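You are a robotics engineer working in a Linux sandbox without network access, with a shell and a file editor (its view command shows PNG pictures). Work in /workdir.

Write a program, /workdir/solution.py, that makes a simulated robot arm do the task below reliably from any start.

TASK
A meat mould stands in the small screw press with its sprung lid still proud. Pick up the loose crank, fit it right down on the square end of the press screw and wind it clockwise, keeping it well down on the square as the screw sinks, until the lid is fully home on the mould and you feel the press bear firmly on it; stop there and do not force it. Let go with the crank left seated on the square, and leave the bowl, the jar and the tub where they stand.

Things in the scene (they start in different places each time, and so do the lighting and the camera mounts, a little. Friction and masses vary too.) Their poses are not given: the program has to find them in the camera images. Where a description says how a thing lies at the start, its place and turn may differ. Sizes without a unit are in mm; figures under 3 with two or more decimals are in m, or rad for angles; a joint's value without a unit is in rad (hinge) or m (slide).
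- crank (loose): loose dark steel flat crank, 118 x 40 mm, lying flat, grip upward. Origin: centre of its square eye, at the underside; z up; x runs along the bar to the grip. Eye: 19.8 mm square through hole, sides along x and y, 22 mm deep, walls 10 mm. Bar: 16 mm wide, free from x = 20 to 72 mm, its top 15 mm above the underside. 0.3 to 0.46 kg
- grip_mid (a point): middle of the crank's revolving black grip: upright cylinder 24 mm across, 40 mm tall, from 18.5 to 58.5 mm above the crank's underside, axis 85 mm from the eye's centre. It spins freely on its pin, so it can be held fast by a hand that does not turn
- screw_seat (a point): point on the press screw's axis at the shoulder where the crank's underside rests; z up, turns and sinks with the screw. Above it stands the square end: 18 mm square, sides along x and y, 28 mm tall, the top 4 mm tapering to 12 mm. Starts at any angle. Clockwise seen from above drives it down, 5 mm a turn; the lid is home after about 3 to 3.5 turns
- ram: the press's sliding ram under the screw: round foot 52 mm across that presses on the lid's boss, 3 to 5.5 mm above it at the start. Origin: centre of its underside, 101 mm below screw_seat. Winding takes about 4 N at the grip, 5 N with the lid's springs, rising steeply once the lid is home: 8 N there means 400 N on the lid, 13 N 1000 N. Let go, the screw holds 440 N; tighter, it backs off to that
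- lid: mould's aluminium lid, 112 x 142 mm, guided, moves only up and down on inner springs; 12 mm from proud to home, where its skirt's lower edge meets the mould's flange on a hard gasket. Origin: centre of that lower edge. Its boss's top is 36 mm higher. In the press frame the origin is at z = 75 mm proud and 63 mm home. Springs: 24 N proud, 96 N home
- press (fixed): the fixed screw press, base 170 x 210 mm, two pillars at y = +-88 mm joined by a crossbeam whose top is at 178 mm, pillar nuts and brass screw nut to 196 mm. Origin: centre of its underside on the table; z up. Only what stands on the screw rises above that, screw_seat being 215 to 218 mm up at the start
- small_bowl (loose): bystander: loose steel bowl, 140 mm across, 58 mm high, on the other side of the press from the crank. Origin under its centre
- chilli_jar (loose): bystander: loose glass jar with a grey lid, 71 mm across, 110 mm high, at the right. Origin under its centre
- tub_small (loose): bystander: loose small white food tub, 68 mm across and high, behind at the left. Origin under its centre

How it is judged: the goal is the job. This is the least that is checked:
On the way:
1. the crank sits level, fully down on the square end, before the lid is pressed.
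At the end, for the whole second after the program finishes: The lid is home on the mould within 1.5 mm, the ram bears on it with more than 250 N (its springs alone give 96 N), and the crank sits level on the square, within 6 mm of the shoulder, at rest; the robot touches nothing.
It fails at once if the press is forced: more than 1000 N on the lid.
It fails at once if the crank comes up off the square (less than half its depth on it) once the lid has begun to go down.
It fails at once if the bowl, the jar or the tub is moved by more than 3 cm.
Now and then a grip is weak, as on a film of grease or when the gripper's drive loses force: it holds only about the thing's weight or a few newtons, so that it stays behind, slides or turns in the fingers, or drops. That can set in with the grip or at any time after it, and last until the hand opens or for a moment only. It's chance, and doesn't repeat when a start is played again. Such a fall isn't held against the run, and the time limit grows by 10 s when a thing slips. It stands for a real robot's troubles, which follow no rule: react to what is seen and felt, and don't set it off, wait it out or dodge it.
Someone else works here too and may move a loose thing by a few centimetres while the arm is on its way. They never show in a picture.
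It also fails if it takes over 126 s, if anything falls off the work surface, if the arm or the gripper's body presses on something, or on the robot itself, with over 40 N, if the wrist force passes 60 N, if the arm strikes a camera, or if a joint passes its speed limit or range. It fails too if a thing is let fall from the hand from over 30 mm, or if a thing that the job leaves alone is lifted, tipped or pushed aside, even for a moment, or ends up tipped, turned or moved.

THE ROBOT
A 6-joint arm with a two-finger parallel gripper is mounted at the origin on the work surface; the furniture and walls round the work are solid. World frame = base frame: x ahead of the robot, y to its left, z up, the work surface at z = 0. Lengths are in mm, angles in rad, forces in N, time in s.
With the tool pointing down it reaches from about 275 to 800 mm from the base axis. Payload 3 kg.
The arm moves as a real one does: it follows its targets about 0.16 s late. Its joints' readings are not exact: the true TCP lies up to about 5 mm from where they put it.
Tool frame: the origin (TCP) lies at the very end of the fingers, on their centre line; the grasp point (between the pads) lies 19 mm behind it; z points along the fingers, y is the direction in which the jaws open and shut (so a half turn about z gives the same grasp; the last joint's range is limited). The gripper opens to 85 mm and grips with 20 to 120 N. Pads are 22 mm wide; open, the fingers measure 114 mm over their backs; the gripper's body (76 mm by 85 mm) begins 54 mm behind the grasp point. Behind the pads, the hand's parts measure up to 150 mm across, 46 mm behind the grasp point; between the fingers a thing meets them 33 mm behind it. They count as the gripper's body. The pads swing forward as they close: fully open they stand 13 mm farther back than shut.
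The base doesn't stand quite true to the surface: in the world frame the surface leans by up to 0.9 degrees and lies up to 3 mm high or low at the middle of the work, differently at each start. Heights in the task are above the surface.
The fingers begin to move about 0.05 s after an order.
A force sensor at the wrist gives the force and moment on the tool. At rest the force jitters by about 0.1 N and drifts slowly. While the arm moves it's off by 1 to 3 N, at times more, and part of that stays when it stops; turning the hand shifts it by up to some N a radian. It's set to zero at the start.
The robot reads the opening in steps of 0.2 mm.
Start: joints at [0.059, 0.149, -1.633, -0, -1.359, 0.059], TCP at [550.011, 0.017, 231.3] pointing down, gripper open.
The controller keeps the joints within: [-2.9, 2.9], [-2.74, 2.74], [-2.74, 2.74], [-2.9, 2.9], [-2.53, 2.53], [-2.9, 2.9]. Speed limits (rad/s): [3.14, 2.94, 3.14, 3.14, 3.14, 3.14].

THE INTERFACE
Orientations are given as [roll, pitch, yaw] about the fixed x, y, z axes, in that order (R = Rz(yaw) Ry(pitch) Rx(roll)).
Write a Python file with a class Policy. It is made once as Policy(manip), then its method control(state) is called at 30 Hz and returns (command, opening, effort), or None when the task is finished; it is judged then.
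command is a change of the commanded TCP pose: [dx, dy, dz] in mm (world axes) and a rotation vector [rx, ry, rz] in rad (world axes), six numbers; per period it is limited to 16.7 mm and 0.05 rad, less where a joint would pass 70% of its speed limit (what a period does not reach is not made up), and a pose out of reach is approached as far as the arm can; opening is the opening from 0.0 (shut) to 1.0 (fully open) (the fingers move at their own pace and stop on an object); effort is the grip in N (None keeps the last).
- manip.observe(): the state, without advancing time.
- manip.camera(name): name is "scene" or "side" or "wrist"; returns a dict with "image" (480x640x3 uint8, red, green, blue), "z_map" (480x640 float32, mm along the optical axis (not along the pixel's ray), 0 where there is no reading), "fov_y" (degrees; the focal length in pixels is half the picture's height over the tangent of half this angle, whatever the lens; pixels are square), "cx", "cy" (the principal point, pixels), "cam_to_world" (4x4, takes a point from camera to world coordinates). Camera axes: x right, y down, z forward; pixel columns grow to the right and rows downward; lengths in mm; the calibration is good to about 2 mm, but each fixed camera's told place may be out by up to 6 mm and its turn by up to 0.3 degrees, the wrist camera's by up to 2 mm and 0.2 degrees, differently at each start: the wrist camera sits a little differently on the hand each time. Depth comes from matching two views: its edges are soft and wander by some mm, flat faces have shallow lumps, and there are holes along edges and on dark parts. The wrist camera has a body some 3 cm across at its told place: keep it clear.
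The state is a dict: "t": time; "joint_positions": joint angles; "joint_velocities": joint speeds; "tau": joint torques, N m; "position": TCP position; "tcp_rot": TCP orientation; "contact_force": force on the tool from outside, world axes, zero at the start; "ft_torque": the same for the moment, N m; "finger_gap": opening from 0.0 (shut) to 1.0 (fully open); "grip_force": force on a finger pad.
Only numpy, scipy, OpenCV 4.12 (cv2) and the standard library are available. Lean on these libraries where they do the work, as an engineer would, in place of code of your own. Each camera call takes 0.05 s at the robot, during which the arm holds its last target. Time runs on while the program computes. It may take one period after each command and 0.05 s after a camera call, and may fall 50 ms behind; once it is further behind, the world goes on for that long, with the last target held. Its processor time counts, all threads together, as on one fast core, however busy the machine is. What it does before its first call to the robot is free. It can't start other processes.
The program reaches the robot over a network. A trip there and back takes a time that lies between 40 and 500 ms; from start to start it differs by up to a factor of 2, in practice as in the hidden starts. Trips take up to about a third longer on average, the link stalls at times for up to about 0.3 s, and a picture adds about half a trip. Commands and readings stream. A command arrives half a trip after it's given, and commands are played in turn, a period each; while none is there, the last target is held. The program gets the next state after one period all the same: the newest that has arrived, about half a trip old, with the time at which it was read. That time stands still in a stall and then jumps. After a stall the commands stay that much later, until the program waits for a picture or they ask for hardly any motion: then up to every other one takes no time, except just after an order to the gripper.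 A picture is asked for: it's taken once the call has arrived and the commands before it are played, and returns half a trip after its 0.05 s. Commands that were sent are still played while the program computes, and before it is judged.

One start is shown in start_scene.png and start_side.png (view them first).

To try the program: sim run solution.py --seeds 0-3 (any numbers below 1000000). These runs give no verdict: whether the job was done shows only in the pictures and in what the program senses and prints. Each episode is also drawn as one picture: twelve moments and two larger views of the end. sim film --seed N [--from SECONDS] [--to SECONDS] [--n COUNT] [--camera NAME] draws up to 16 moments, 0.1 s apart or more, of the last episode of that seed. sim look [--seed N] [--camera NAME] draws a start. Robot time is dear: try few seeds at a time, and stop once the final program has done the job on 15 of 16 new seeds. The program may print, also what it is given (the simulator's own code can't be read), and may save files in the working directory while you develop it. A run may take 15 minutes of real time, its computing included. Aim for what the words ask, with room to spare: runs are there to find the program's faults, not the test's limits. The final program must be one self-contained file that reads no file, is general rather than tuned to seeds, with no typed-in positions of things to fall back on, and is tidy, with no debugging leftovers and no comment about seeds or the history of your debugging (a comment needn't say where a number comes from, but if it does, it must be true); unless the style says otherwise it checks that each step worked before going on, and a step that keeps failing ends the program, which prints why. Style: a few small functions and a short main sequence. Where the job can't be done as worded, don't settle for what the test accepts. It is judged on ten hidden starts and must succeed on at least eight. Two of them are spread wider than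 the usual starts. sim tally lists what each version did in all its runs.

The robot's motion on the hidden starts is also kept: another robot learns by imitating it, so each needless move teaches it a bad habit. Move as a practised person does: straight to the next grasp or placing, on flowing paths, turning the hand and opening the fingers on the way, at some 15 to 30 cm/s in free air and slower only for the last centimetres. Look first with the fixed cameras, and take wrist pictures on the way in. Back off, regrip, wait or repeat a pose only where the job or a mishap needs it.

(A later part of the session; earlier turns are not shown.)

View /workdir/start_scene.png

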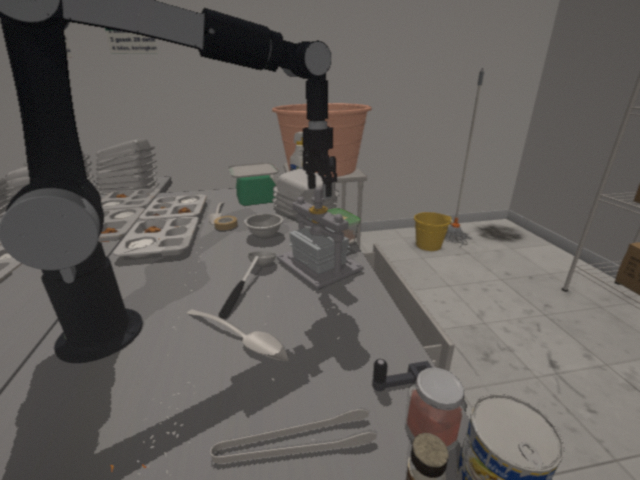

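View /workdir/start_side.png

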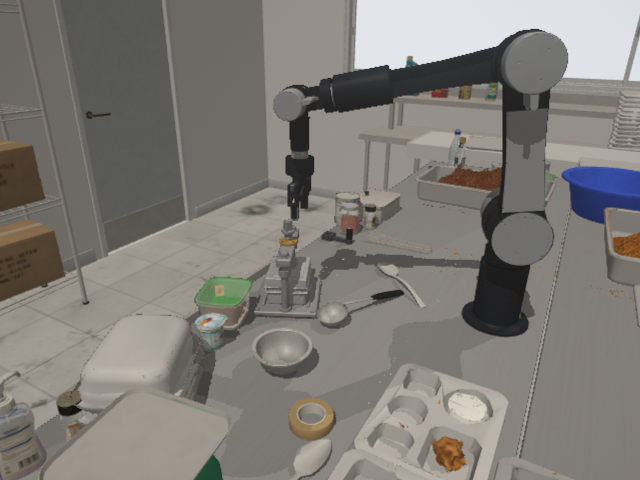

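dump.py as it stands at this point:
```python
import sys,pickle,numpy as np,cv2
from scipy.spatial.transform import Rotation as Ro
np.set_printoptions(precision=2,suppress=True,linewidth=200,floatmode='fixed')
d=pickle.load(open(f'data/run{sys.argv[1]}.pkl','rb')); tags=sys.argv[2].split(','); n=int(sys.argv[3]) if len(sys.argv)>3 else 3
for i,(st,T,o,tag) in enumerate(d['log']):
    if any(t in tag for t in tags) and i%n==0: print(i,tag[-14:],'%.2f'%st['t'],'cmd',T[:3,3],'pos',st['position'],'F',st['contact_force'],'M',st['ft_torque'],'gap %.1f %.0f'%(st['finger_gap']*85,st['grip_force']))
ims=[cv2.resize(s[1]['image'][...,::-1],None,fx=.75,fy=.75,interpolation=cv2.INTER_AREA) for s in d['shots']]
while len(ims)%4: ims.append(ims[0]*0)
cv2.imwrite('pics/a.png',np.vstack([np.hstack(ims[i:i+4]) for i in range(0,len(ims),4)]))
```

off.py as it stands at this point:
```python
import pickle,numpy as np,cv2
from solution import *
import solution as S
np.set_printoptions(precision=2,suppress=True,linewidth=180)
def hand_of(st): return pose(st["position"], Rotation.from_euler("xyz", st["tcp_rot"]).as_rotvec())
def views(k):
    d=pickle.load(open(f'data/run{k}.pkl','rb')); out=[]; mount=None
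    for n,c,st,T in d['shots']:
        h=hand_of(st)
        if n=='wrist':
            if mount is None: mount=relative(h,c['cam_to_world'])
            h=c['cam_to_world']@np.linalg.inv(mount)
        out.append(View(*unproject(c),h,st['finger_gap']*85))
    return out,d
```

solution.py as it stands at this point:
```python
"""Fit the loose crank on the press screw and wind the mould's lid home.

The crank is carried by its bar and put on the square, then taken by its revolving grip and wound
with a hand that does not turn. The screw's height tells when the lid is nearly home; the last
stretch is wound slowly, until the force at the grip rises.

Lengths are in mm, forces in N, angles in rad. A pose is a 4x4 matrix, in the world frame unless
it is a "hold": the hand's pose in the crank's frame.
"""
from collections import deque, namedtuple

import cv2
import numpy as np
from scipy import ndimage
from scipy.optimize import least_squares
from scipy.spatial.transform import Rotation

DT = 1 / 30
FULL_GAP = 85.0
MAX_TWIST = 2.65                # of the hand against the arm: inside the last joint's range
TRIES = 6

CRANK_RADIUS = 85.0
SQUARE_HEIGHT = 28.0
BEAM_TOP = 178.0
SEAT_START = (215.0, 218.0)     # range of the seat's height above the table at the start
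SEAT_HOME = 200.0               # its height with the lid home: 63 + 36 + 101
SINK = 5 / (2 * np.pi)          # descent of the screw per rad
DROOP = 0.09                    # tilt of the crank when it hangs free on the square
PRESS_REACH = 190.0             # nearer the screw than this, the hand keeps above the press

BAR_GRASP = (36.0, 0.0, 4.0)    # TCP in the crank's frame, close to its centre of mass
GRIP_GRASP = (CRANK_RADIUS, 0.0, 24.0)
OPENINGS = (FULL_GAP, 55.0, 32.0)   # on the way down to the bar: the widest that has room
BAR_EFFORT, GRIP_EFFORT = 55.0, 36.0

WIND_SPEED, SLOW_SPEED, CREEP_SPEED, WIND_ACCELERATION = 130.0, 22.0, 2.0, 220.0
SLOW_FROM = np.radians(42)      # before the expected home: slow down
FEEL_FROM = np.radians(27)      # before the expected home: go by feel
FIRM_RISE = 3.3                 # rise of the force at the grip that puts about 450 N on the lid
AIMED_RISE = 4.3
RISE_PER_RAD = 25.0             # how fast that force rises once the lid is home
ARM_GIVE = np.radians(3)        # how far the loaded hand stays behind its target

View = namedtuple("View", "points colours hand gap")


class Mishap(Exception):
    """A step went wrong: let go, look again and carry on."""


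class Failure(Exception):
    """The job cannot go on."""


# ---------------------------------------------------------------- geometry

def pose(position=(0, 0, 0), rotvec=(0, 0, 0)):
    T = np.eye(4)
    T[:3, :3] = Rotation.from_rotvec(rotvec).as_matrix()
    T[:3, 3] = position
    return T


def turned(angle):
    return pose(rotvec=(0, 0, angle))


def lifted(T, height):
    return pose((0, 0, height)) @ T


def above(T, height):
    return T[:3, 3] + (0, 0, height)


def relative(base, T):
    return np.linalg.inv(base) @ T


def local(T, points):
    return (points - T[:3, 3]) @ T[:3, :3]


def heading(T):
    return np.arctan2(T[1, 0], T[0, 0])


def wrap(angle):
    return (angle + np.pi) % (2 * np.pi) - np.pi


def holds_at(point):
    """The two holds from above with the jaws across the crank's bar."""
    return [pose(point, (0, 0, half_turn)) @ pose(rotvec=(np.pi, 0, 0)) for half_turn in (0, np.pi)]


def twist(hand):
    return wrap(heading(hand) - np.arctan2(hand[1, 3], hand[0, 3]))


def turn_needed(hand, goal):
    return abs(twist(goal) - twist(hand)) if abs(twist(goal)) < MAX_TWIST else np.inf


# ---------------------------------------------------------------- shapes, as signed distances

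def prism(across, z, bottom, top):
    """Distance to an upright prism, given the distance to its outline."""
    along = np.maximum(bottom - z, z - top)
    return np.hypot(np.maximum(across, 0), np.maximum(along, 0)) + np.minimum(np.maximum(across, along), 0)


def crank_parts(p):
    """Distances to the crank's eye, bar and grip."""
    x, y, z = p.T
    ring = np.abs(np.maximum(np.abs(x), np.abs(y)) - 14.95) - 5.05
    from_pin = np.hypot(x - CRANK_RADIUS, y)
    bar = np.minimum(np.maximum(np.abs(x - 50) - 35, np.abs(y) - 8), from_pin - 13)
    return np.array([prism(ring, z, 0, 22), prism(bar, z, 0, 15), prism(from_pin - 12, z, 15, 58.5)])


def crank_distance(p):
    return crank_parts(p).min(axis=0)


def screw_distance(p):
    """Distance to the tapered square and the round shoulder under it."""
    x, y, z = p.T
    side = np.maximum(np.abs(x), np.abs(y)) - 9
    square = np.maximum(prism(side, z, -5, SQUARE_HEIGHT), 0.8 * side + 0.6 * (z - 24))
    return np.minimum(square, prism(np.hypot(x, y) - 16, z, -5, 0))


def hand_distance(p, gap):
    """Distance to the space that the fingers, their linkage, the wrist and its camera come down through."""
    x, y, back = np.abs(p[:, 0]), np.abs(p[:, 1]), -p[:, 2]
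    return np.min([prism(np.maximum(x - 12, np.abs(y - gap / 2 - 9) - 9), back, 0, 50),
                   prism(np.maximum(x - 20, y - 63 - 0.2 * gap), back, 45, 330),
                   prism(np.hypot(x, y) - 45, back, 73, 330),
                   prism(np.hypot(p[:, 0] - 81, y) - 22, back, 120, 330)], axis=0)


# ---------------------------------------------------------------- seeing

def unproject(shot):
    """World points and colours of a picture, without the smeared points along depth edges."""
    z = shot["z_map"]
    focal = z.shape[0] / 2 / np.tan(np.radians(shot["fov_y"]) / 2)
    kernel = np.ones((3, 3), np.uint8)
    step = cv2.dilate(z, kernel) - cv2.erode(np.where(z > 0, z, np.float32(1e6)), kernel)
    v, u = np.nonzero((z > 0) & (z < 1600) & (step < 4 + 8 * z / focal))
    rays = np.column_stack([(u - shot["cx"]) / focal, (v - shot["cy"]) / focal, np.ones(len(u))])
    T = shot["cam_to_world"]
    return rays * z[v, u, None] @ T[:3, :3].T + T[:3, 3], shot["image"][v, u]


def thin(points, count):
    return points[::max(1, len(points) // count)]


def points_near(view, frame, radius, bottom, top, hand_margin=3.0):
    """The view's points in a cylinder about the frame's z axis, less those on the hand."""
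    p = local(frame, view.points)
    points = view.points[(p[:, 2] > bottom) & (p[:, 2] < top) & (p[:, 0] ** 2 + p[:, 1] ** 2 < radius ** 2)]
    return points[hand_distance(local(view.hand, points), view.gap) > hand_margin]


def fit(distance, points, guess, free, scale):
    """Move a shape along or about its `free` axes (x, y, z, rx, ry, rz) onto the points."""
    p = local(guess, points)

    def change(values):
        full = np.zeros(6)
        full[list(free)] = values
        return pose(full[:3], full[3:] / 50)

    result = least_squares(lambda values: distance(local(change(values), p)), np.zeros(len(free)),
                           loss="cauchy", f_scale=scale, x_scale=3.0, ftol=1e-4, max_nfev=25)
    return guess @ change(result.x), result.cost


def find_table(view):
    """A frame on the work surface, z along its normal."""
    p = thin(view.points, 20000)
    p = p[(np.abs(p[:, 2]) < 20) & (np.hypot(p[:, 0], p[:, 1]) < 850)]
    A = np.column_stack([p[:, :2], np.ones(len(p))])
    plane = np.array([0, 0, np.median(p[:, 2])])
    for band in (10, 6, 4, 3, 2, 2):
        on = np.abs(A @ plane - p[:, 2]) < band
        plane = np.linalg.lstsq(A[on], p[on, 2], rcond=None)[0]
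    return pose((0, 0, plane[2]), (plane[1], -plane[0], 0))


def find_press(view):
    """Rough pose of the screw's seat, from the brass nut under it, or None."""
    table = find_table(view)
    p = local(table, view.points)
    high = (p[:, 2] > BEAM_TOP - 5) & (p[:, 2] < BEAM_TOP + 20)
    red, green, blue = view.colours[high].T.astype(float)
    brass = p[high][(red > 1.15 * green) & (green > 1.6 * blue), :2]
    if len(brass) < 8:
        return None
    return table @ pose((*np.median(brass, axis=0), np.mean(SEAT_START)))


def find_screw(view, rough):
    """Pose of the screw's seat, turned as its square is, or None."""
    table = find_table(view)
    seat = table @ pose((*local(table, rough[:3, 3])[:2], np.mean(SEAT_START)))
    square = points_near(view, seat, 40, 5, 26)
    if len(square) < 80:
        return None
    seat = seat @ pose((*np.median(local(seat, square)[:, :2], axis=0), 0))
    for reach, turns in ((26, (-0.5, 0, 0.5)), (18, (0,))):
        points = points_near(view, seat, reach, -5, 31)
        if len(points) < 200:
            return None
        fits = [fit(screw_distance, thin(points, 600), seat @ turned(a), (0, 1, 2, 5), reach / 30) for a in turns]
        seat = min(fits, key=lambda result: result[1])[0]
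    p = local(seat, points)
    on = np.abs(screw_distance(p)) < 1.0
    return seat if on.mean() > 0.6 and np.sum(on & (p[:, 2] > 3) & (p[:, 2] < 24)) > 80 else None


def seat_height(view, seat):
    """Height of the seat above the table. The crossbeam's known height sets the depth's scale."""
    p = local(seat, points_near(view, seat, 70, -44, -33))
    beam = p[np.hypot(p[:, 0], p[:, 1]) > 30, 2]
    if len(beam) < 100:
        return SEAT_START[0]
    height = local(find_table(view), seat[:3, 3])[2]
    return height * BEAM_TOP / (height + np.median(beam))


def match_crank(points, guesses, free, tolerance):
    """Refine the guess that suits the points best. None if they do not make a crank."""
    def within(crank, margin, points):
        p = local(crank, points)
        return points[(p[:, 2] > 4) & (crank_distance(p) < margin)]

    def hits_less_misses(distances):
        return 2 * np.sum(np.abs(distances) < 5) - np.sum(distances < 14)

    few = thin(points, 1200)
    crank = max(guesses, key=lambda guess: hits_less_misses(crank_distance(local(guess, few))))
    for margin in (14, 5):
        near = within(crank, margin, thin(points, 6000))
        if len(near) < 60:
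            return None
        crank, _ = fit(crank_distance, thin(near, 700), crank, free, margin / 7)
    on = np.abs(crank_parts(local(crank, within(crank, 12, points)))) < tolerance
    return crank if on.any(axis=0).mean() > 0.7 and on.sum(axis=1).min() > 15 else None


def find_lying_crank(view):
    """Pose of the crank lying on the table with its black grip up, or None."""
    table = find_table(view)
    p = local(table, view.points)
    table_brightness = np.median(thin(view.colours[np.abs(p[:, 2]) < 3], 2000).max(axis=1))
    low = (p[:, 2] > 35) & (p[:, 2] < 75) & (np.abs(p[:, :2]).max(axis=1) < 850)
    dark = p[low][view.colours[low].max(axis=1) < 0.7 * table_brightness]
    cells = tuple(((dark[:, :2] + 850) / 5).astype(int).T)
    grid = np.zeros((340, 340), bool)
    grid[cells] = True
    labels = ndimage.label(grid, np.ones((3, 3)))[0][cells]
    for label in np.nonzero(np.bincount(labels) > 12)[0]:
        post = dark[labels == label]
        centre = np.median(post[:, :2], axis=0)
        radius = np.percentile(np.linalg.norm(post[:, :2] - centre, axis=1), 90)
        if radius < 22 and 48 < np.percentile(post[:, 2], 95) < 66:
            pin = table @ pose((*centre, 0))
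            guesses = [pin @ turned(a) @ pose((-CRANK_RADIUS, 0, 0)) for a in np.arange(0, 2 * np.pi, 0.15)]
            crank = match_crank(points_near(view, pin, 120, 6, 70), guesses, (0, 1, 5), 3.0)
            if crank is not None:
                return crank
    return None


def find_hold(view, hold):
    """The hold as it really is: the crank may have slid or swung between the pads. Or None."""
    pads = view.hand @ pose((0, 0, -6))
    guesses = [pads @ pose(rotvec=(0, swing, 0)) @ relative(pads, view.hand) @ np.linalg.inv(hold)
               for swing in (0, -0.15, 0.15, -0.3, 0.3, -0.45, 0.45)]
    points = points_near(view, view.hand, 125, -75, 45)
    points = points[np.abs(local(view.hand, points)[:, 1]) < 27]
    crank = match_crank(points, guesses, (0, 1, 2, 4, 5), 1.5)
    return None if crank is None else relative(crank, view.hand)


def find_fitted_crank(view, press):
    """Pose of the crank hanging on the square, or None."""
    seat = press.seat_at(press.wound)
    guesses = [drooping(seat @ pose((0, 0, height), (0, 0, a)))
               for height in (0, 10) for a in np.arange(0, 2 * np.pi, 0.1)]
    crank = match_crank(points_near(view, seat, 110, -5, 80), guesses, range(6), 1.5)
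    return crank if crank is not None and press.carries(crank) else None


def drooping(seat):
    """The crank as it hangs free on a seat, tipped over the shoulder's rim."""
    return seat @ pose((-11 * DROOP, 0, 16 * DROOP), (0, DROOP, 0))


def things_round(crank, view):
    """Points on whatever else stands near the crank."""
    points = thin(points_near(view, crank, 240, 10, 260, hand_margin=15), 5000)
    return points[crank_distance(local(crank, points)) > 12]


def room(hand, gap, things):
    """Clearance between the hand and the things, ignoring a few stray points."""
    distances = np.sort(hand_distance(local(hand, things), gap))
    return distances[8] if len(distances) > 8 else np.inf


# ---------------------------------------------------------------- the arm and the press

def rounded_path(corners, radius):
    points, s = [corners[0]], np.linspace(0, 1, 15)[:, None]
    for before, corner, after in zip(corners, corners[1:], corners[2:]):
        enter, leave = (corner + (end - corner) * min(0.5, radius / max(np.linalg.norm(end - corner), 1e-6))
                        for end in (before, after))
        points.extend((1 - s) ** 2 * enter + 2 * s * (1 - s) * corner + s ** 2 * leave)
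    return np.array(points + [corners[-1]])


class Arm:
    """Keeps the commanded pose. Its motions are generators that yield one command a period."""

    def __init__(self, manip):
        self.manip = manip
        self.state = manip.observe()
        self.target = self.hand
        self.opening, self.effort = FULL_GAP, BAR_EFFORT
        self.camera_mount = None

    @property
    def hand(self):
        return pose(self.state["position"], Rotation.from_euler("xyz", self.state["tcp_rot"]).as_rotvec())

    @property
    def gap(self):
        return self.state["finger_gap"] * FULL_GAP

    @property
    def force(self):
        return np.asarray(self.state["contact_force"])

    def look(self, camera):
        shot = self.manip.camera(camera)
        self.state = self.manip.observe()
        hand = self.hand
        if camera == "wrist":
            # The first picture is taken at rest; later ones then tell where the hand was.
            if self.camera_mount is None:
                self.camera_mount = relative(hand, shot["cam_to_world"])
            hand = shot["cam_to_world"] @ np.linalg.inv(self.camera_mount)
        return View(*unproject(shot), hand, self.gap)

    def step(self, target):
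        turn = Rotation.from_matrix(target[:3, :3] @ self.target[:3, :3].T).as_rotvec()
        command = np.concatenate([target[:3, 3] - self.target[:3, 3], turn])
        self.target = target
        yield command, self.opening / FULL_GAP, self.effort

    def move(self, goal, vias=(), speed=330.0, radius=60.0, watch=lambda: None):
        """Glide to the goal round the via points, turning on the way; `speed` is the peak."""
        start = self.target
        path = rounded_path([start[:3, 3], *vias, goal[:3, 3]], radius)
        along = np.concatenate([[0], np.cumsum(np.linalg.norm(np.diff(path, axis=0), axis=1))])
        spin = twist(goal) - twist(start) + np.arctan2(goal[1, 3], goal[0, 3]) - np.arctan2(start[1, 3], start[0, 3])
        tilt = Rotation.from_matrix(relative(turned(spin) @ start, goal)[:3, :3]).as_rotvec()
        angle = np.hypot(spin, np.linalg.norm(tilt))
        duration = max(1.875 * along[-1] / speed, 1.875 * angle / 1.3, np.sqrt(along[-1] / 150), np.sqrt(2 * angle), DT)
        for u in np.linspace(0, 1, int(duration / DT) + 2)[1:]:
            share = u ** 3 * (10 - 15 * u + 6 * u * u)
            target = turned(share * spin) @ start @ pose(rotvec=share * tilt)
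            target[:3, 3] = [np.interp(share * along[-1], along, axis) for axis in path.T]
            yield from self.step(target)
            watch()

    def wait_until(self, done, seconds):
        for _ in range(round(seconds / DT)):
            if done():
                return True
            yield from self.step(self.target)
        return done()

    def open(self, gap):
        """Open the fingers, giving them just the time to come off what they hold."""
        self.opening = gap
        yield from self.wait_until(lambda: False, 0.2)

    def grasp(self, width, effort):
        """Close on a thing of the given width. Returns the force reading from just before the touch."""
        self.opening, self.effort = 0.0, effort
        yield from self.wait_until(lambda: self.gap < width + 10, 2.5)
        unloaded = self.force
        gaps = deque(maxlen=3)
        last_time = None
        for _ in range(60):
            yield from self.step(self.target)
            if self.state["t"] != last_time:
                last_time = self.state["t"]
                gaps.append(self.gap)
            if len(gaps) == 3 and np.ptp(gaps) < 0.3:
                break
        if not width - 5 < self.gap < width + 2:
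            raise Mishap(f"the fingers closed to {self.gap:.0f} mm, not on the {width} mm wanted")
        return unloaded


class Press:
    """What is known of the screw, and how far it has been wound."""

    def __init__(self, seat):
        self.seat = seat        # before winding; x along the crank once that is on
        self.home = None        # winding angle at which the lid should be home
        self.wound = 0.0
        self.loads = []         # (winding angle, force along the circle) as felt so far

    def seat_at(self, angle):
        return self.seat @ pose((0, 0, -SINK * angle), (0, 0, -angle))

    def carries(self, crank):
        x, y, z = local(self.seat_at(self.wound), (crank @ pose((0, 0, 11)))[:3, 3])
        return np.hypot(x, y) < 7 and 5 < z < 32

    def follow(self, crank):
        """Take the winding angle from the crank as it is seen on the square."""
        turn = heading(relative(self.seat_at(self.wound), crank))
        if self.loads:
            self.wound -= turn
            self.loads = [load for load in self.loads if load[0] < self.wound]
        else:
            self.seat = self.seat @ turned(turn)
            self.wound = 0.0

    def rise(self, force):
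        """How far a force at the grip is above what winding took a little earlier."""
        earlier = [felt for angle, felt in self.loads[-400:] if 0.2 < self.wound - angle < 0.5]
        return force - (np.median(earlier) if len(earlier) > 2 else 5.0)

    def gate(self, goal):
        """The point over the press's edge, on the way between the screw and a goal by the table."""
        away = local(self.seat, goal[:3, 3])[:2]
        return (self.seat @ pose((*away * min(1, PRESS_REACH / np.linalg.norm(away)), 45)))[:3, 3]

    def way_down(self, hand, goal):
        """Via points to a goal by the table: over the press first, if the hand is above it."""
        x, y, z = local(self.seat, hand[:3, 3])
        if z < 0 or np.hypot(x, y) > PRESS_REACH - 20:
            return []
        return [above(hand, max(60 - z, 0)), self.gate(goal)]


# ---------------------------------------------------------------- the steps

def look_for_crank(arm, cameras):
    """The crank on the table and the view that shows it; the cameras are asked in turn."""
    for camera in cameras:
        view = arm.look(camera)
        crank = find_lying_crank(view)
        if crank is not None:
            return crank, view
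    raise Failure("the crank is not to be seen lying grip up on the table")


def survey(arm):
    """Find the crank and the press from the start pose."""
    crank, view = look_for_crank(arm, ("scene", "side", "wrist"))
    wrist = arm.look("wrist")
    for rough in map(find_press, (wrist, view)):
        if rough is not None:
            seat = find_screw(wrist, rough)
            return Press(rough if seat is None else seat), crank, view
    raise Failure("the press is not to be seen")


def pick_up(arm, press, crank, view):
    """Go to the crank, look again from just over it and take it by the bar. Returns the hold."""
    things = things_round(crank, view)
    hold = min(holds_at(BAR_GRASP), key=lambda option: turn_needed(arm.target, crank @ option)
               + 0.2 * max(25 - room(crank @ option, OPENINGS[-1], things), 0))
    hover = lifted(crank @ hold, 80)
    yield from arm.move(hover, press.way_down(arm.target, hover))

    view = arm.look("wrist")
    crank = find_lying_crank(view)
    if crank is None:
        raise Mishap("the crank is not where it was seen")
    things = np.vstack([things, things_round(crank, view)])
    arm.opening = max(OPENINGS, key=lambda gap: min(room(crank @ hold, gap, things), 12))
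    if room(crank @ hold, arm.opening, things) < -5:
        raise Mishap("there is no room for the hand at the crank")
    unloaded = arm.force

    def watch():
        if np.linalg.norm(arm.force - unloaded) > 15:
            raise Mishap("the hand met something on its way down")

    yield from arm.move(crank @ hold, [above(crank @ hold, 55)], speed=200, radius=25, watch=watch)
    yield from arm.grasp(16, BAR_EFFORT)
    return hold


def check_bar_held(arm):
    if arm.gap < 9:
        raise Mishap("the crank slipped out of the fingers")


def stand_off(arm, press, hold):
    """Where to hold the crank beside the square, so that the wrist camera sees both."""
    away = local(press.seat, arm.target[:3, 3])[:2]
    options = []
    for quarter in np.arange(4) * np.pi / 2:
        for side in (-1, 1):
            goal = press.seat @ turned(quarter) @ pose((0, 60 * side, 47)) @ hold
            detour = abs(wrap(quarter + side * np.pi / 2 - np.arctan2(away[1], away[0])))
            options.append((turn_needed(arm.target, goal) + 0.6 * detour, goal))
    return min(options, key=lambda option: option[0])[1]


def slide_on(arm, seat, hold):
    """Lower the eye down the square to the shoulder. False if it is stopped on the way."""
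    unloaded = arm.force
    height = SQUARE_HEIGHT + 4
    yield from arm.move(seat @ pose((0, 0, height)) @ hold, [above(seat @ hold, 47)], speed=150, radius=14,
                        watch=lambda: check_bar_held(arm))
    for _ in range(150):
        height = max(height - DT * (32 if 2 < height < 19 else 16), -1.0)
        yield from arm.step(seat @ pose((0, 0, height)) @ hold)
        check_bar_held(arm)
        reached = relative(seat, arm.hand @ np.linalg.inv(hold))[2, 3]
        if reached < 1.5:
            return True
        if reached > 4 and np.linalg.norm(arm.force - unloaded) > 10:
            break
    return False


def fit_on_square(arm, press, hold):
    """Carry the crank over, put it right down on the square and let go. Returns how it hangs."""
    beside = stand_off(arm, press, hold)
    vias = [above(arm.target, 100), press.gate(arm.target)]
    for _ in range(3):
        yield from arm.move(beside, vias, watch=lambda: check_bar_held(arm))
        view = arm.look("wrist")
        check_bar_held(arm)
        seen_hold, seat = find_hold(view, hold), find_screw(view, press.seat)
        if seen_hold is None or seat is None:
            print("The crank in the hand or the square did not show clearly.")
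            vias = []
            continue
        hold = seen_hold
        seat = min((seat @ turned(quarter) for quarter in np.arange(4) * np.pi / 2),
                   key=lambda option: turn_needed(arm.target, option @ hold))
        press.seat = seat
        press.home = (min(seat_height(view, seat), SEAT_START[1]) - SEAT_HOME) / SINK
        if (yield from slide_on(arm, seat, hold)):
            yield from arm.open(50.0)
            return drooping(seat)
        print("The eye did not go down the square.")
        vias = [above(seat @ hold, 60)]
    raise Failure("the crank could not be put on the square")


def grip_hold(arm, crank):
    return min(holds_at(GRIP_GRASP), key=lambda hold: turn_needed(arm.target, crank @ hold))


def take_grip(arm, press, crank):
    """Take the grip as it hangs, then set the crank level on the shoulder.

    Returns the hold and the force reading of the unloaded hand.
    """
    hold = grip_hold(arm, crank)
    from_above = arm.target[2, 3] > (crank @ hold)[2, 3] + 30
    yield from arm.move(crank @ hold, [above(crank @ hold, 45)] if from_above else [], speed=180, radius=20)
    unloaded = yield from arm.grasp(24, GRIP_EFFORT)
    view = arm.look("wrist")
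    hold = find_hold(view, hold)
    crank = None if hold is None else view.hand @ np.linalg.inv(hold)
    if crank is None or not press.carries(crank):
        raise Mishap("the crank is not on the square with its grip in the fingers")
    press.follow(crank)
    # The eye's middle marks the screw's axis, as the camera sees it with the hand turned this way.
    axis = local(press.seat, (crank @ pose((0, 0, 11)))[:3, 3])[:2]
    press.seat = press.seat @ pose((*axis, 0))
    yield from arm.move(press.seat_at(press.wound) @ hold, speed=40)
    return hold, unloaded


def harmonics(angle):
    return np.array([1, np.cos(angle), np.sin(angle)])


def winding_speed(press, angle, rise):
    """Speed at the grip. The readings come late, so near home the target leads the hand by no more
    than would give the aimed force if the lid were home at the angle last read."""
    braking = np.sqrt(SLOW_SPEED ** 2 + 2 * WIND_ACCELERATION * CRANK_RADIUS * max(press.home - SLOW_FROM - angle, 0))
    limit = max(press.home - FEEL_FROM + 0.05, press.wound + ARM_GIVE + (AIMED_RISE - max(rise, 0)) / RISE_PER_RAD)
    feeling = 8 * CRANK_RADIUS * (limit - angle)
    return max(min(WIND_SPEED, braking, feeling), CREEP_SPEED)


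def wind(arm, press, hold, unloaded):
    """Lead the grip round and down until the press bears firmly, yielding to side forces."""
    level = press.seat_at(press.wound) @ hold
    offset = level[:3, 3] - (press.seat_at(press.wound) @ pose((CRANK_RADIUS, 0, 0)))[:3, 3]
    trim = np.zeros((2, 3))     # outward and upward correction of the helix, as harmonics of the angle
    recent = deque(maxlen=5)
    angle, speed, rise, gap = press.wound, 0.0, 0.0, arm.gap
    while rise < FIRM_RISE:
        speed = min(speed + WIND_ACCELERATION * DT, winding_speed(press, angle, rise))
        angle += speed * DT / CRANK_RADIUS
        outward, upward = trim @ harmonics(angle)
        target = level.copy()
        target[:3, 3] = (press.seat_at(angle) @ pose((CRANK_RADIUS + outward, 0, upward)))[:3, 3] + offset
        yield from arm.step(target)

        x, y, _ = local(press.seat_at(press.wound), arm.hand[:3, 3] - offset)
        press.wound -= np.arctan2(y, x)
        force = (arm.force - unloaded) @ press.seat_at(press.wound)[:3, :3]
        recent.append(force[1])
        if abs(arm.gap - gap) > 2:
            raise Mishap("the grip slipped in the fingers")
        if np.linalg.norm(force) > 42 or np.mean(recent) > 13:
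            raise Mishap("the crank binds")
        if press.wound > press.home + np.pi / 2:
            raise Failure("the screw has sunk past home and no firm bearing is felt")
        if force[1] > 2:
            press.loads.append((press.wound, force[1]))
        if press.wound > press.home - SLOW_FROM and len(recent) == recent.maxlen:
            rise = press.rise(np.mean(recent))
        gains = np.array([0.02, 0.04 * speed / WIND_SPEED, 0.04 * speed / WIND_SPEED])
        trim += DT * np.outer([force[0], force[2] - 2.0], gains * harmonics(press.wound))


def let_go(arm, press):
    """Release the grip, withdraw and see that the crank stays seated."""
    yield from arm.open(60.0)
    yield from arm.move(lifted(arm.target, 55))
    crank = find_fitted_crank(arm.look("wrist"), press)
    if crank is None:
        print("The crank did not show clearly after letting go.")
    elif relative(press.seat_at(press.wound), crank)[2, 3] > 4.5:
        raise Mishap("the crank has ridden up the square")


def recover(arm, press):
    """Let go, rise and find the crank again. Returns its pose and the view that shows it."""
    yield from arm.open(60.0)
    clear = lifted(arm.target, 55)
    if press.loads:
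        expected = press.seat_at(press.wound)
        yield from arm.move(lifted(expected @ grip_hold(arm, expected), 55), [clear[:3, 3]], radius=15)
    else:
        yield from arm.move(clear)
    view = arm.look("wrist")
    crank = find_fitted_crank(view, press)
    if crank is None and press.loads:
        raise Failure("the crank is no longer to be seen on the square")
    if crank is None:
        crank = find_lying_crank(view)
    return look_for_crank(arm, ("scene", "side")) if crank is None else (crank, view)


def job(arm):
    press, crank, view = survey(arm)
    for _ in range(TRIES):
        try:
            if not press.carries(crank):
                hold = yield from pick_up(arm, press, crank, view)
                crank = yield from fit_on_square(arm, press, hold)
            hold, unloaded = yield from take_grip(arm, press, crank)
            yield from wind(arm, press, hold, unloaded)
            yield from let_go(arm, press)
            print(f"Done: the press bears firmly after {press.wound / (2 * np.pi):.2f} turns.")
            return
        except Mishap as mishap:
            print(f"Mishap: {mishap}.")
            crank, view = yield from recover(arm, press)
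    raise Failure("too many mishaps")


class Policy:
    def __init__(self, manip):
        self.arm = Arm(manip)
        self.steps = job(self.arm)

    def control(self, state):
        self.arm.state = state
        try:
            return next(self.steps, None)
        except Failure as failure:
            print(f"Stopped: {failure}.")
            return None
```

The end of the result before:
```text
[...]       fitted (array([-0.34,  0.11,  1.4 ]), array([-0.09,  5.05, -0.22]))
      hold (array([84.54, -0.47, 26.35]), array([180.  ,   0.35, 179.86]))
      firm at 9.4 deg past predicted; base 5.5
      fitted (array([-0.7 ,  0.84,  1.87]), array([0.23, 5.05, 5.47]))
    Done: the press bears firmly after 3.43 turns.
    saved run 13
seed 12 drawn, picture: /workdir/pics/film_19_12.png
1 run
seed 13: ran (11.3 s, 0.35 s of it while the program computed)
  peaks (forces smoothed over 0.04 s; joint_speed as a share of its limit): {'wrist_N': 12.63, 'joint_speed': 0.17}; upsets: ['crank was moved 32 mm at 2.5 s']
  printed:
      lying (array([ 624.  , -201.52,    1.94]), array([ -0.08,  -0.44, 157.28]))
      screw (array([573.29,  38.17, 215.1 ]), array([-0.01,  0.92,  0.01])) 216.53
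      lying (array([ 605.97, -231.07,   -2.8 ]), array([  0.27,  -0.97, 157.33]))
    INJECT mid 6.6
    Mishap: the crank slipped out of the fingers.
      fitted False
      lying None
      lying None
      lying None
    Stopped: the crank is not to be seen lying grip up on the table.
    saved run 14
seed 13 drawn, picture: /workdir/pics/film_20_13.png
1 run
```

```bash
cd /workdir; sim film --seed 13 --from 6.5 --to 8.1 --n 16 --camera scene; python3 dump.py 14 none
```

View /workdir/pics/a.png

```text
picture: /workdir/pics/part_0_13.png
```

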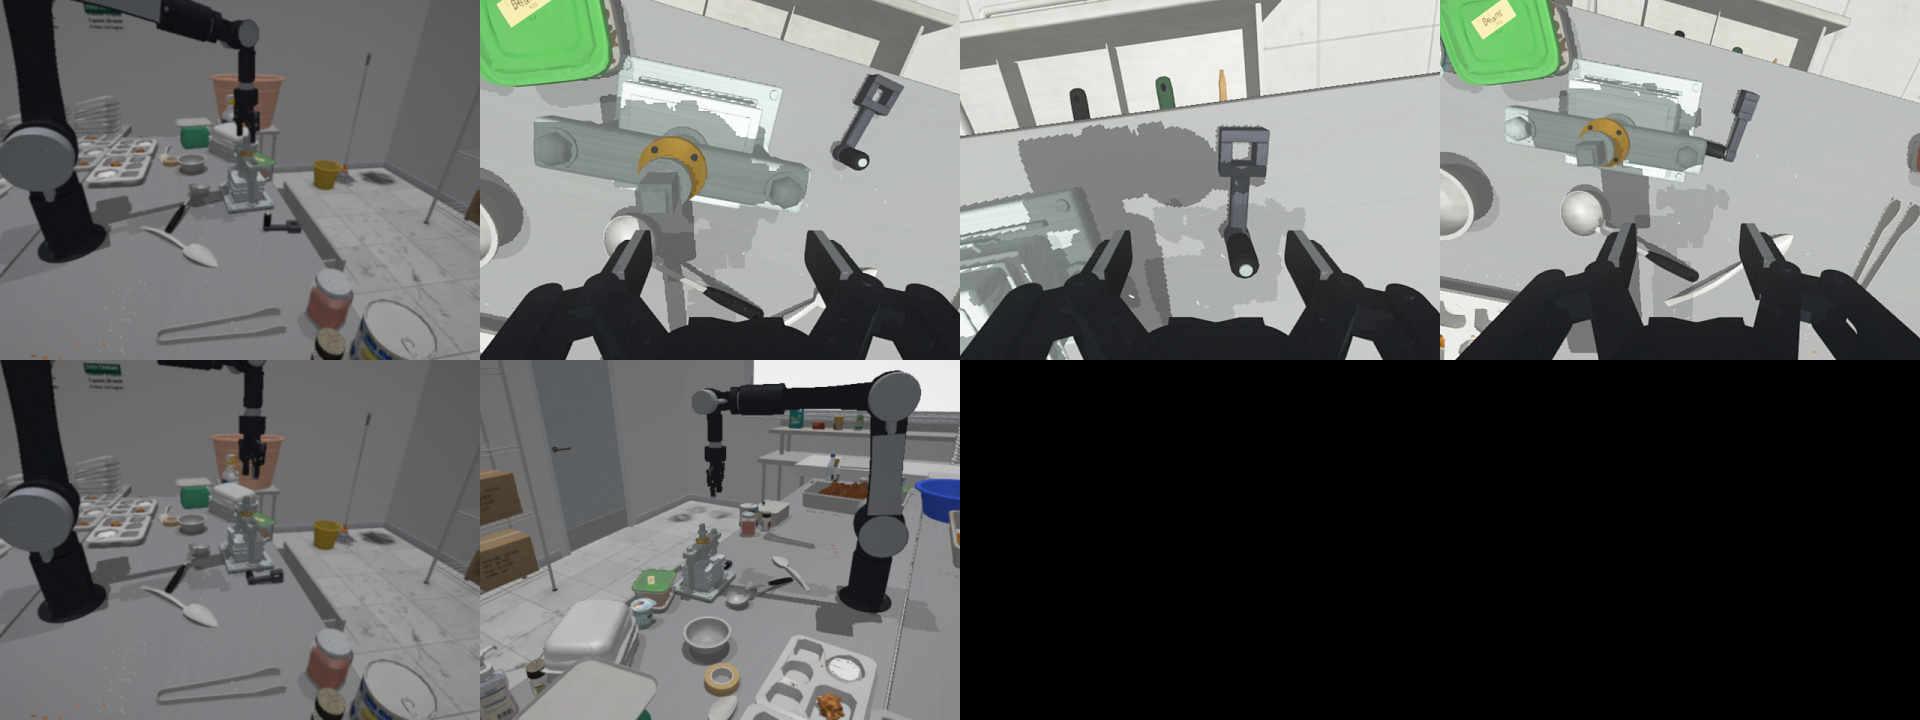

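```bash
cd /workdir; cat > t9.py <<'E'
from off import *
import sys,glob
from scipy.optimize import least_squares
lo=int(sys.argv[1])
for k in range(lo,len(glob.glob('data/run*'))):
    V,d=views(k)
    if d['seat'] is None: continue
    W=[v for v,s in zip(V,d['shots']) if s[0]=='wrist']
    L=[l for l in d['log'] if 'wind' in l[3] or 'let_go/open' in l[3]]; s=d['seat']
    L=L[-170:]; P=np.array([local(s,l[0]['position']) for l in L]); A=-np.unwrap(np.arctan2(P[:,1],P[:,0]))
    F=np.array([(l[0]['contact_force']-d['unloaded'])@s[:3,:3] for l in L]); Ft=F[:,0]*np.sin(A)+F[:,1]*np.cos(A)
    a=np.degrees(A-A[-1]); m=a>-30
    r=least_squares(lambda x:x[0]+x[1]*np.maximum(a[m]-x[2],0)-Ft[m],[5.5,.43,-9]).x
    # the screw's angle, before and after, against the hand's
    v=W[-1]; g=s.copy(); g[:3,3]-=s[:3,2]*(g[2,3]-local(np.eye(4),L[-1][0]['position'])[2]); g=g@pose((0,0,0),(0,0,-A[-1]))
    g=g@pose((0,0,-24)); pts=points_near(v,g,25,10,36); 
    cr=match_crank(points_near(v,g,110,-5,80),[drooping(g@turned(x)) for x in np.arange(-.3,.3,.05)],range(6),1.5)
    print(k,'base %.1f slope %.2f past onset %.1f final rise %.1f'%(r[0],r[1],-r[2],-r[1]*r[2]),'crank back by',None if cr is None else round(np.degrees(heading(relative(g,cr))),1))
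E
python3 t9.py 3
```

```text
3 base 6.4 slope 0.37 past onset 9.8 final rise 3.7 crank back by 8.5
4 base 5.9 slope 0.40 past onset 10.3 final rise 4.1 crank back by 8.1
5 base 5.2 slope 0.44 past onset 9.4 final rise 4.1 crank back by 9.1
6 base 5.6 slope 0.48 past onset 10.8 final rise 5.2 crank back by 8.1
7 base 6.0 slope 0.44 past onset 10.6 final rise 4.6 crank back by 7.4
8 base 5.6 slope 0.46 past onset 8.4 final rise 3.9 crank back by 8.7
9 base 6.0 slope 0.41 past onset 11.1 final rise 4.5 crank back by 9.1
10 base 5.8 slope 0.42 past onset 8.5 final rise 3.6 crank back by 8.3
11 base 2.4 slope 1.12 past onset 8.1 final rise 9.1 crank back by 7.9
12 base 5.4 slope 0.50 past onset 9.6 final rise 4.8 crank back by 9.2
13 base 5.6 slope 0.41 past onset 10.6 final rise 4.4 crank back by 8.0
```

```bash
cd /workdir; python3 - <<'E'
s=open('solution.py').read()
def rep(a,b):
    global s
    assert s.count(a)==1,(s.count(a),a); s=s.replace(a,b)
rep("np.radians(42)","np.radians(37)"); rep("np.radians(27)","np.radians(22)")
rep("limit = max(press.home - FEEL_FROM + 0.05, press.wound","limit = max(press.home - FEEL_FROM + ARM_GIVE, press.wound")
a=s.index("        yield from self.wait_until(lambda: self.gap < width + 10"); b=s.index("class Press:")
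s=s[:a]+'''        unloaded = self.force
        for _ in range(round(2.5 / DT)):
            yield from self.step(self.target)
            if self.gap > width + 6:
                unloaded = self.force
            if self.gap < width - 5:
                raise Mishap("the fingers closed on nothing")
            if self.gap < width + 1 and self.state["grip_force"] > 0.7 * effort:
                return unloaded
        raise Mishap(f"no firm grasp: {self.state['grip_force']:.0f} N at an opening of {self.gap:.0f} mm")


'''+s[b:]
a=s.index("    def wait_until"); b=s.index("    def grasp")
s=s[:a]+'''    def open(self, gap):
        """Open the fingers, giving them just the time to come off what they hold."""
        self.opening = gap
        for _ in range(round(0.2 / DT)):
            yield from self.step(self.target)

'''+s[b:]
rep('''        self.seat = seat        # before winding; x along the crank once that is on
        self.home = None        # winding angle at which the lid should be home
        self.wound = 0.0
        self.loads = []         # (winding angle, force along the circle) as felt so far
''','''        self.seat = seat                    # before winding; x along the crank once that is on
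        self.start_height = SEAT_START[0]   # of the seat above the table
        self.wound = 0.0                    # winding angle, clockwise
        self.loads = []                     # (winding angle, force along the circle) as felt so far

    @property
    def home(self):
        """The winding angle at which the lid should be home."""
        return (min(self.start_height, SEAT_START[1]) - SEAT_HOME) / SINK
''')
rep('''        press.seat = seat
        press.home = (min(seat_height(view, seat), SEAT_START[1]) - SEAT_HOME) / SINK
''','''        press.seat, press.start_height = seat, seat_height(view, seat)
''')
rep('''        turn = heading(relative(self.seat_at(self.wound), crank))
        if self.loads:
            self.wound -= turn
''','''        if self.loads:
            self.wound -= heading(relative(self.seat_at(self.wound), crank))
''')
rep("self.seat = self.seat @ turned(turn)","self.seat = self.seat @ turned(heading(relative(self.seat, crank)))")
rep('''pose(rotvec=(0, swing, 0)) @ relative(pads, view.hand) @ np.linalg.inv(hold)
               for swing in (0, -0.15, 0.15, -0.3, 0.3, -0.45, 0.45)]''','''pose((slide, 0, 0), (0, swing, 0)) @ relative(pads, view.hand) @ np.linalg.inv(hold)
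               for slide in (0, -10, 10, -20, 20) for swing in (0, -0.15, 0.15, -0.3, 0.3, -0.45, 0.45)]''')
rep('''    hover = lifted(crank @ hold, 80)
''','''    hover = lifted(crank @ hold, 80)
    if room(hover, arm.opening, things) < -12:
        raise Failure("there is no room for the hand over the crank")
''')
rep('''    """Lead the grip round and down until the press bears firmly, yielding to side forces."""''','''    """Lead the grip round and down, yielding to side forces, until the press bears firmly."""''')
rep('''gains * harmonics(press.wound))
''','''gains * harmonics(press.wound))
    print(f"The force at the grip rose by {rise:.1f} N after {press.wound / (2 * np.pi):.2f} turns "
          f"(home was expected at {press.home / (2 * np.pi):.2f}).")
''')
rep('''        print("The crank did not show clearly after letting go.")
    elif relative(press.seat_at(press.wound), crank)[2, 3] > 4.5:
        raise Mishap("the crank has ridden up the square")
''','''        raise Mishap("the crank does not show on the square")
    height = relative(press.seat_at(press.wound), crank)[2, 3]
    if height > 4.5:
        raise Mishap("the crank has ridden up the square")
    print(f"Done: the crank is left on the square, {height:.1f} mm over the shoulder.")
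''')
rep('''            print(f"Done: the press bears firmly after {press.wound / (2 * np.pi):.2f} turns.")
''','')
open('solution.py','w').write(s)
E
sed -n '/^class Arm/,$p' solution.py; awk 'length>120' solution.py
cat > t10.py <<'E'
from off import *
for k in range(3,14):
    V,d=views(k); o=[]
    for v,s in zip(V,d['shots']):
        if s[0]=='wrist' and v.gap<25:
            for h in holds_at(BAR_GRASP if v.gap<18 else GRIP_GRASP):
                r=find_hold(v,h)
                if r is not None: o.append(r[:3,3].round(1))
    print(k,o)
E
python3 t10.py
```

```text
class Arm:
    """Keeps the commanded pose. Its motions are generators that yield one command a period."""

    def __init__(self, manip):
        self.manip = manip
        self.state = manip.observe()
        self.target = self.hand
        self.opening, self.effort = FULL_GAP, BAR_EFFORT
        self.camera_mount = None

    @property
    def hand(self):
        return pose(self.state["position"], Rotation.from_euler("xyz", self.state["tcp_rot"]).as_rotvec())

    @property
    def gap(self):
        return self.state["finger_gap"] * FULL_GAP

    @property
    def force(self):
        return np.asarray(self.state["contact_force"])

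    def look(self, camera):
        shot = self.manip.camera(camera)
        self.state = self.manip.observe()
        hand = self.hand
        if camera == "wrist":
            # The first picture is taken at rest; later ones then tell where the hand was.
            if self.camera_mount is None:
                self.camera_mount = relative(hand, shot["cam_to_world"])
            hand = shot["cam_to_world"] @ np.linalg.inv(self.camera_mount)
        return View(*unproject(shot), hand, self.gap)

    def step(self, target):
        turn = Rotation.from_matrix(target[:3, :3] @ self.target[:3, :3].T).as_rotvec()
        command = np.concatenate([target[:3, 3] - self.target[:3, 3], turn])
        self.target = target
        yield command, self.opening / FULL_GAP, self.effort

    def move(self, goal, vias=(), speed=330.0, radius=60.0, watch=lambda: None):
        """Glide to the goal round the via points, turning on the way; `speed` is the peak."""
        start = self.target
        path = rounded_path([start[:3, 3], *vias, goal[:3, 3]], radius)
        along = np.concatenate([[0], np.cumsum(np.linalg.norm(np.diff(path, axis=0), axis=1))])
        spin = twist(goal) - twist(start) + np.arctan2(goal[1, 3], goal[0, 3]) - np.arctan2(start[1, 3], start[0, 3])
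        tilt = Rotation.from_matrix(relative(turned(spin) @ start, goal)[:3, :3]).as_rotvec()
        angle = np.hypot(spin, np.linalg.norm(tilt))
        duration = max(1.875 * along[-1] / speed, 1.875 * angle / 1.3, np.sqrt(along[-1] / 150), np.sqrt(2 * angle), DT)
        for u in np.linspace(0, 1, int(duration / DT) + 2)[1:]:
            share = u ** 3 * (10 - 15 * u + 6 * u * u)
            target = turned(share * spin) @ start @ pose(rotvec=share * tilt)
            target[:3, 3] = [np.interp(share * along[-1], along, axis) for axis in path.T]
            yield from self.step(target)
            watch()

    def open(self, gap):
        """Open the fingers, giving them just the time to come off what they hold."""
        self.opening = gap
        for _ in range(round(0.2 / DT)):
            yield from self.step(self.target)

    def grasp(self, width, effort):
        """Close on a thing of the given width. Returns the force reading from just before the touch."""
        self.opening, self.effort = 0.0, effort
        unloaded = self.force
        for _ in range(round(2.5 / DT)):
            yield from self.step(self.target)
            if self.gap > width + 6:
                unloaded = self.force
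            if self.gap < width - 5:
                raise Mishap("the fingers closed on nothing")
            if self.gap < width + 1 and self.state["grip_force"] > 0.7 * effort:
                return unloaded
        raise Mishap(f"no firm grasp: {self.state['grip_force']:.0f} N at an opening of {self.gap:.0f} mm")


class Press:
    """What is known of the screw, and how far it has been wound."""

    def __init__(self, seat):
        self.seat = seat                    # before winding; x along the crank once that is on
        self.start_height = SEAT_START[0]   # of the seat above the table
        self.wound = 0.0                    # winding angle, clockwise
        self.loads = []                     # (winding angle, force along the circle) as felt so far

    @property
    def home(self):
        """The winding angle at which the lid should be home."""
        return (min(self.start_height, SEAT_START[1]) - SEAT_HOME) / SINK

    def seat_at(self, angle):
        return self.seat @ pose((0, 0, -SINK * angle), (0, 0, -angle))

    def carries(self, crank):
        x, y, z = local(self.seat_at(self.wound), (crank @ pose((0, 0, 11)))[:3, 3])
        return np.hypot(x, y) < 7 and 5 < z < 32

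    def follow(self, crank):
        """Take the winding angle from the crank as it is seen on the square."""
        if self.loads:
            self.wound -= heading(relative(self.seat_at(self.wound), crank))
            self.loads = [load for load in self.loads if load[0] < self.wound]
        else:
            self.seat = self.seat @ turned(heading(relative(self.seat, crank)))
            self.wound = 0.0

    def rise(self, force):
        """How far a force at the grip is above what winding took a little earlier."""
        earlier = [felt for angle, felt in self.loads[-400:] if 0.2 < self.wound - angle < 0.5]
        return force - (np.median(earlier) if len(earlier) > 2 else 5.0)

    def gate(self, goal):
        """The point over the press's edge, on the way between the screw and a goal by the table."""
        away = local(self.seat, goal[:3, 3])[:2]
        return (self.seat @ pose((*away * min(1, PRESS_REACH / np.linalg.norm(away)), 45)))[:3, 3]

    def way_down(self, hand, goal):
        """Via points to a goal by the table: over the press first, if the hand is above it."""
        x, y, z = local(self.seat, hand[:3, 3])
        if z < 0 or np.hypot(x, y) > PRESS_REACH - 20:
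            return []
        return [above(hand, max(60 - z, 0)), self.gate(goal)]


# ---------------------------------------------------------------- the steps

def look_for_crank(arm, cameras):
    """The crank on the table and the view that shows it; the cameras are asked in turn."""
    for camera in cameras:
        view = arm.look(camera)
        crank = find_lying_crank(view)
        if crank is not None:
            return crank, view
    raise Failure("the crank is not to be seen lying grip up on the table")


def survey(arm):
    """Find the crank and the press from the start pose."""
    crank, view = look_for_crank(arm, ("scene", "side", "wrist"))
    wrist = arm.look("wrist")
    for rough in map(find_press, (wrist, view)):
        if rough is not None:
            seat = find_screw(wrist, rough)
            return Press(rough if seat is None else seat), crank, view
    raise Failure("the press is not to be seen")


def pick_up(arm, press, crank, view):
    """Go to the crank, look again from just over it and take it by the bar. Returns the hold."""
    things = things_round(crank, view)
    hold = min(holds_at(BAR_GRASP), key=lambda option: turn_needed(arm.target, crank @ option)
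               + 0.2 * max(25 - room(crank @ option, OPENINGS[-1], things), 0))
    hover = lifted(crank @ hold, 80)
    if room(hover, arm.opening, things) < -12:
        raise Failure("there is no room for the hand over the crank")
    yield from arm.move(hover, press.way_down(arm.target, hover))

    view = arm.look("wrist")
    crank = find_lying_crank(view)
    if crank is None:
        raise Mishap("the crank is not where it was seen")
    things = np.vstack([things, things_round(crank, view)])
    arm.opening = max(OPENINGS, key=lambda gap: min(room(crank @ hold, gap, things), 12))
    if room(crank @ hold, arm.opening, things) < -5:
        raise Mishap("there is no room for the hand at the crank")
    unloaded = arm.force

    def watch():
        if np.linalg.norm(arm.force - unloaded) > 15:
            raise Mishap("the hand met something on its way down")

    yield from arm.move(crank @ hold, [above(crank @ hold, 55)], speed=200, radius=25, watch=watch)
    yield from arm.grasp(16, BAR_EFFORT)
    return hold


def check_bar_held(arm):
    if arm.gap < 9:
        raise Mishap("the crank slipped out of the fingers")


def stand_off(arm, press, hold):
    """Where to hold the crank beside the square, so that the wrist camera sees both."""
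    away = local(press.seat, arm.target[:3, 3])[:2]
    options = []
    for quarter in np.arange(4) * np.pi / 2:
        for side in (-1, 1):
            goal = press.seat @ turned(quarter) @ pose((0, 60 * side, 47)) @ hold
            detour = abs(wrap(quarter + side * np.pi / 2 - np.arctan2(away[1], away[0])))
            options.append((turn_needed(arm.target, goal) + 0.6 * detour, goal))
    return min(options, key=lambda option: option[0])[1]


def slide_on(arm, seat, hold):
    """Lower the eye down the square to the shoulder. False if it is stopped on the way."""
    unloaded = arm.force
    height = SQUARE_HEIGHT + 4
    yield from arm.move(seat @ pose((0, 0, height)) @ hold, [above(seat @ hold, 47)], speed=150, radius=14,
                        watch=lambda: check_bar_held(arm))
    for _ in range(150):
        height = max(height - DT * (32 if 2 < height < 19 else 16), -1.0)
        yield from arm.step(seat @ pose((0, 0, height)) @ hold)
        check_bar_held(arm)
        reached = relative(seat, arm.hand @ np.linalg.inv(hold))[2, 3]
        if reached < 1.5:
            return True
        if reached > 4 and np.linalg.norm(arm.force - unloaded) > 10:
            break
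    return False


def fit_on_square(arm, press, hold):
    """Carry the crank over, put it right down on the square and let go. Returns how it hangs."""
    beside = stand_off(arm, press, hold)
    vias = [above(arm.target, 100), press.gate(arm.target)]
    for _ in range(3):
        yield from arm.move(beside, vias, watch=lambda: check_bar_held(arm))
        view = arm.look("wrist")
        check_bar_held(arm)
        seen_hold, seat = find_hold(view, hold), find_screw(view, press.seat)
        if seen_hold is None or seat is None:
            print("The crank in the hand or the square did not show clearly.")
            vias = []
            continue
        hold = seen_hold
        seat = min((seat @ turned(quarter) for quarter in np.arange(4) * np.pi / 2),
                   key=lambda option: turn_needed(arm.target, option @ hold))
        press.seat, press.start_height = seat, seat_height(view, seat)
        if (yield from slide_on(arm, seat, hold)):
            yield from arm.open(50.0)
            return drooping(seat)
        print("The eye did not go down the square.")
        vias = [above(seat @ hold, 60)]
    raise Failure("the crank could not be put on the square")


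def grip_hold(arm, crank):
    return min(holds_at(GRIP_GRASP), key=lambda hold: turn_needed(arm.target, crank @ hold))


def take_grip(arm, press, crank):
    """Take the grip as it hangs, then set the crank level on the shoulder.

    Returns the hold and the force reading of the unloaded hand.
    """
    hold = grip_hold(arm, crank)
    from_above = arm.target[2, 3] > (crank @ hold)[2, 3] + 30
    yield from arm.move(crank @ hold, [above(crank @ hold, 45)] if from_above else [], speed=180, radius=20)
    unloaded = yield from arm.grasp(24, GRIP_EFFORT)
    view = arm.look("wrist")
    hold = find_hold(view, hold)
    crank = None if hold is None else view.hand @ np.linalg.inv(hold)
    if crank is None or not press.carries(crank):
        raise Mishap("the crank is not on the square with its grip in the fingers")
    press.follow(crank)
    # The eye's middle marks the screw's axis, as the camera sees it with the hand turned this way.
    axis = local(press.seat, (crank @ pose((0, 0, 11)))[:3, 3])[:2]
    press.seat = press.seat @ pose((*axis, 0))
    yield from arm.move(press.seat_at(press.wound) @ hold, speed=40)
    return hold, unloaded


def harmonics(angle):
    return np.array([1, np.cos(angle), np.sin(angle)])


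def winding_speed(press, angle, rise):
    """Speed at the grip. The readings come late, so near home the target leads the hand by no more
    than would give the aimed force if the lid were home at the angle last read."""
    braking = np.sqrt(SLOW_SPEED ** 2 + 2 * WIND_ACCELERATION * CRANK_RADIUS * max(press.home - SLOW_FROM - angle, 0))
    limit = max(press.home - FEEL_FROM + ARM_GIVE, press.wound + ARM_GIVE + (AIMED_RISE - max(rise, 0)) / RISE_PER_RAD)
    feeling = 8 * CRANK_RADIUS * (limit - angle)
    return max(min(WIND_SPEED, braking, feeling), CREEP_SPEED)


def wind(arm, press, hold, unloaded):
    """Lead the grip round and down, yielding to side forces, until the press bears firmly."""
    level = press.seat_at(press.wound) @ hold
    offset = level[:3, 3] - (press.seat_at(press.wound) @ pose((CRANK_RADIUS, 0, 0)))[:3, 3]
    trim = np.zeros((2, 3))     # outward and upward correction of the helix, as harmonics of the angle
    recent = deque(maxlen=5)
    angle, speed, rise, gap = press.wound, 0.0, 0.0, arm.gap
    while rise < FIRM_RISE:
        speed = min(speed + WIND_ACCELERATION * DT, winding_speed(press, angle, rise))
        angle += speed * DT / CRANK_RADIUS
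        outward, upward = trim @ harmonics(angle)
        target = level.copy()
        target[:3, 3] = (press.seat_at(angle) @ pose((CRANK_RADIUS + outward, 0, upward)))[:3, 3] + offset
        yield from arm.step(target)

        x, y, _ = local(press.seat_at(press.wound), arm.hand[:3, 3] - offset)
        press.wound -= np.arctan2(y, x)
        force = (arm.force - unloaded) @ press.seat_at(press.wound)[:3, :3]
        recent.append(force[1])
        if abs(arm.gap - gap) > 2:
            raise Mishap("the grip slipped in the fingers")
        if np.linalg.norm(force) > 42 or np.mean(recent) > 13:
            raise Mishap("the crank binds")
        if press.wound > press.home + np.pi / 2:
            raise Failure("the screw has sunk past home and no firm bearing is felt")
        if force[1] > 2:
            press.loads.append((press.wound, force[1]))
        if press.wound > press.home - SLOW_FROM and len(recent) == recent.maxlen:
            rise = press.rise(np.mean(recent))
        gains = np.array([0.02, 0.04 * speed / WIND_SPEED, 0.04 * speed / WIND_SPEED])
        trim += DT * np.outer([force[0], force[2] - 2.0], gains * harmonics(press.wound))
    print(f"The force at the grip rose by {rise:.1f} N after {press.wound / (2 * np.pi):.2f} turns "
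          f"(home was expected at {press.home / (2 * np.pi):.2f}).")


def let_go(arm, press):
    """Release the grip, withdraw and see that the crank stays seated."""
    yield from arm.open(60.0)
    yield from arm.move(lifted(arm.target, 55))
    crank = find_fitted_crank(arm.look("wrist"), press)
    if crank is None:
        raise Mishap("the crank does not show on the square")
    height = relative(press.seat_at(press.wound), crank)[2, 3]
    if height > 4.5:
        raise Mishap("the crank has ridden up the square")
    print(f"Done: the crank is left on the square, {height:.1f} mm over the shoulder.")


def recover(arm, press):
    """Let go, rise and find the crank again. Returns its pose and the view that shows it."""
    yield from arm.open(60.0)
    clear = lifted(arm.target, 55)
    if press.loads:
        expected = press.seat_at(press.wound)
        yield from arm.move(lifted(expected @ grip_hold(arm, expected), 55), [clear[:3, 3]], radius=15)
    else:
        yield from arm.move(clear)
    view = arm.look("wrist")
    crank = find_fitted_crank(view, press)
    if crank is None and press.loads:
        raise Failure("the crank is no longer to be seen on the square")
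    if crank is None:
        crank = find_lying_crank(view)
    return look_for_crank(arm, ("scene", "side")) if crank is None else (crank, view)


def job(arm):
    press, crank, view = survey(arm)
    for _ in range(TRIES):
        try:
            if not press.carries(crank):
                hold = yield from pick_up(arm, press, crank, view)
                crank = yield from fit_on_square(arm, press, hold)
            hold, unloaded = yield from take_grip(arm, press, crank)
            yield from wind(arm, press, hold, unloaded)
            yield from let_go(arm, press)
            return
        except Mishap as mishap:
            print(f"Mishap: {mishap}.")
            crank, view = yield from recover(arm, press)
    raise Failure("too many mishaps")


class Policy:
    def __init__(self, manip):
        self.arm = Arm(manip)
        self.steps = job(self.arm)

    def control(self, state):
        self.arm.state = state
        try:
            return next(self.steps, None)
        except Failure as failure:
            print(f"Stopped: {failure}.")
            return None
3 [array([37. , -0.9,  5.5]), array([83.6, -1.2, 24.3])]
4 [array([36.2, -0.9,  5.3]), array([84.3, -1.1, 24.1])]
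5 [array([36.2,  0.6,  5.8]), array([84.3,  0.6, 21.4])]
6 [array([35.9,  0.8,  5.1]), array([84.6,  0.8, 21. ])]
7 [array([36.3,  1.6,  4.8]), array([84.9,  1.2, 23.2])]
8 [array([35.5,  0.9,  4.9]), array([84.1,  0.2, 20.2])]
9 [array([35.8,  1.7,  4.9]), array([84.7,  1.3, 24. ])]
10 [array([37.2,  0.5,  6.6]), array([84.1, -0.2, 22.5])]
11 [array([36.1, -0.1,  5.2]), array([50.5, -0.2,  5.1]), array([84. , -0.7, 22.3]), array([84.7, -0.5, 25.8]), array([85.1, -0.3, 25.2])]
12 [array([35.8, -1.3,  5.3]), array([36.8, -0.9,  4.7]), array([83.5, -1. , 22.5])]
13 [array([36.2, -0.4,  5. ]), array([84.5, -0.5, 26.3])]
```

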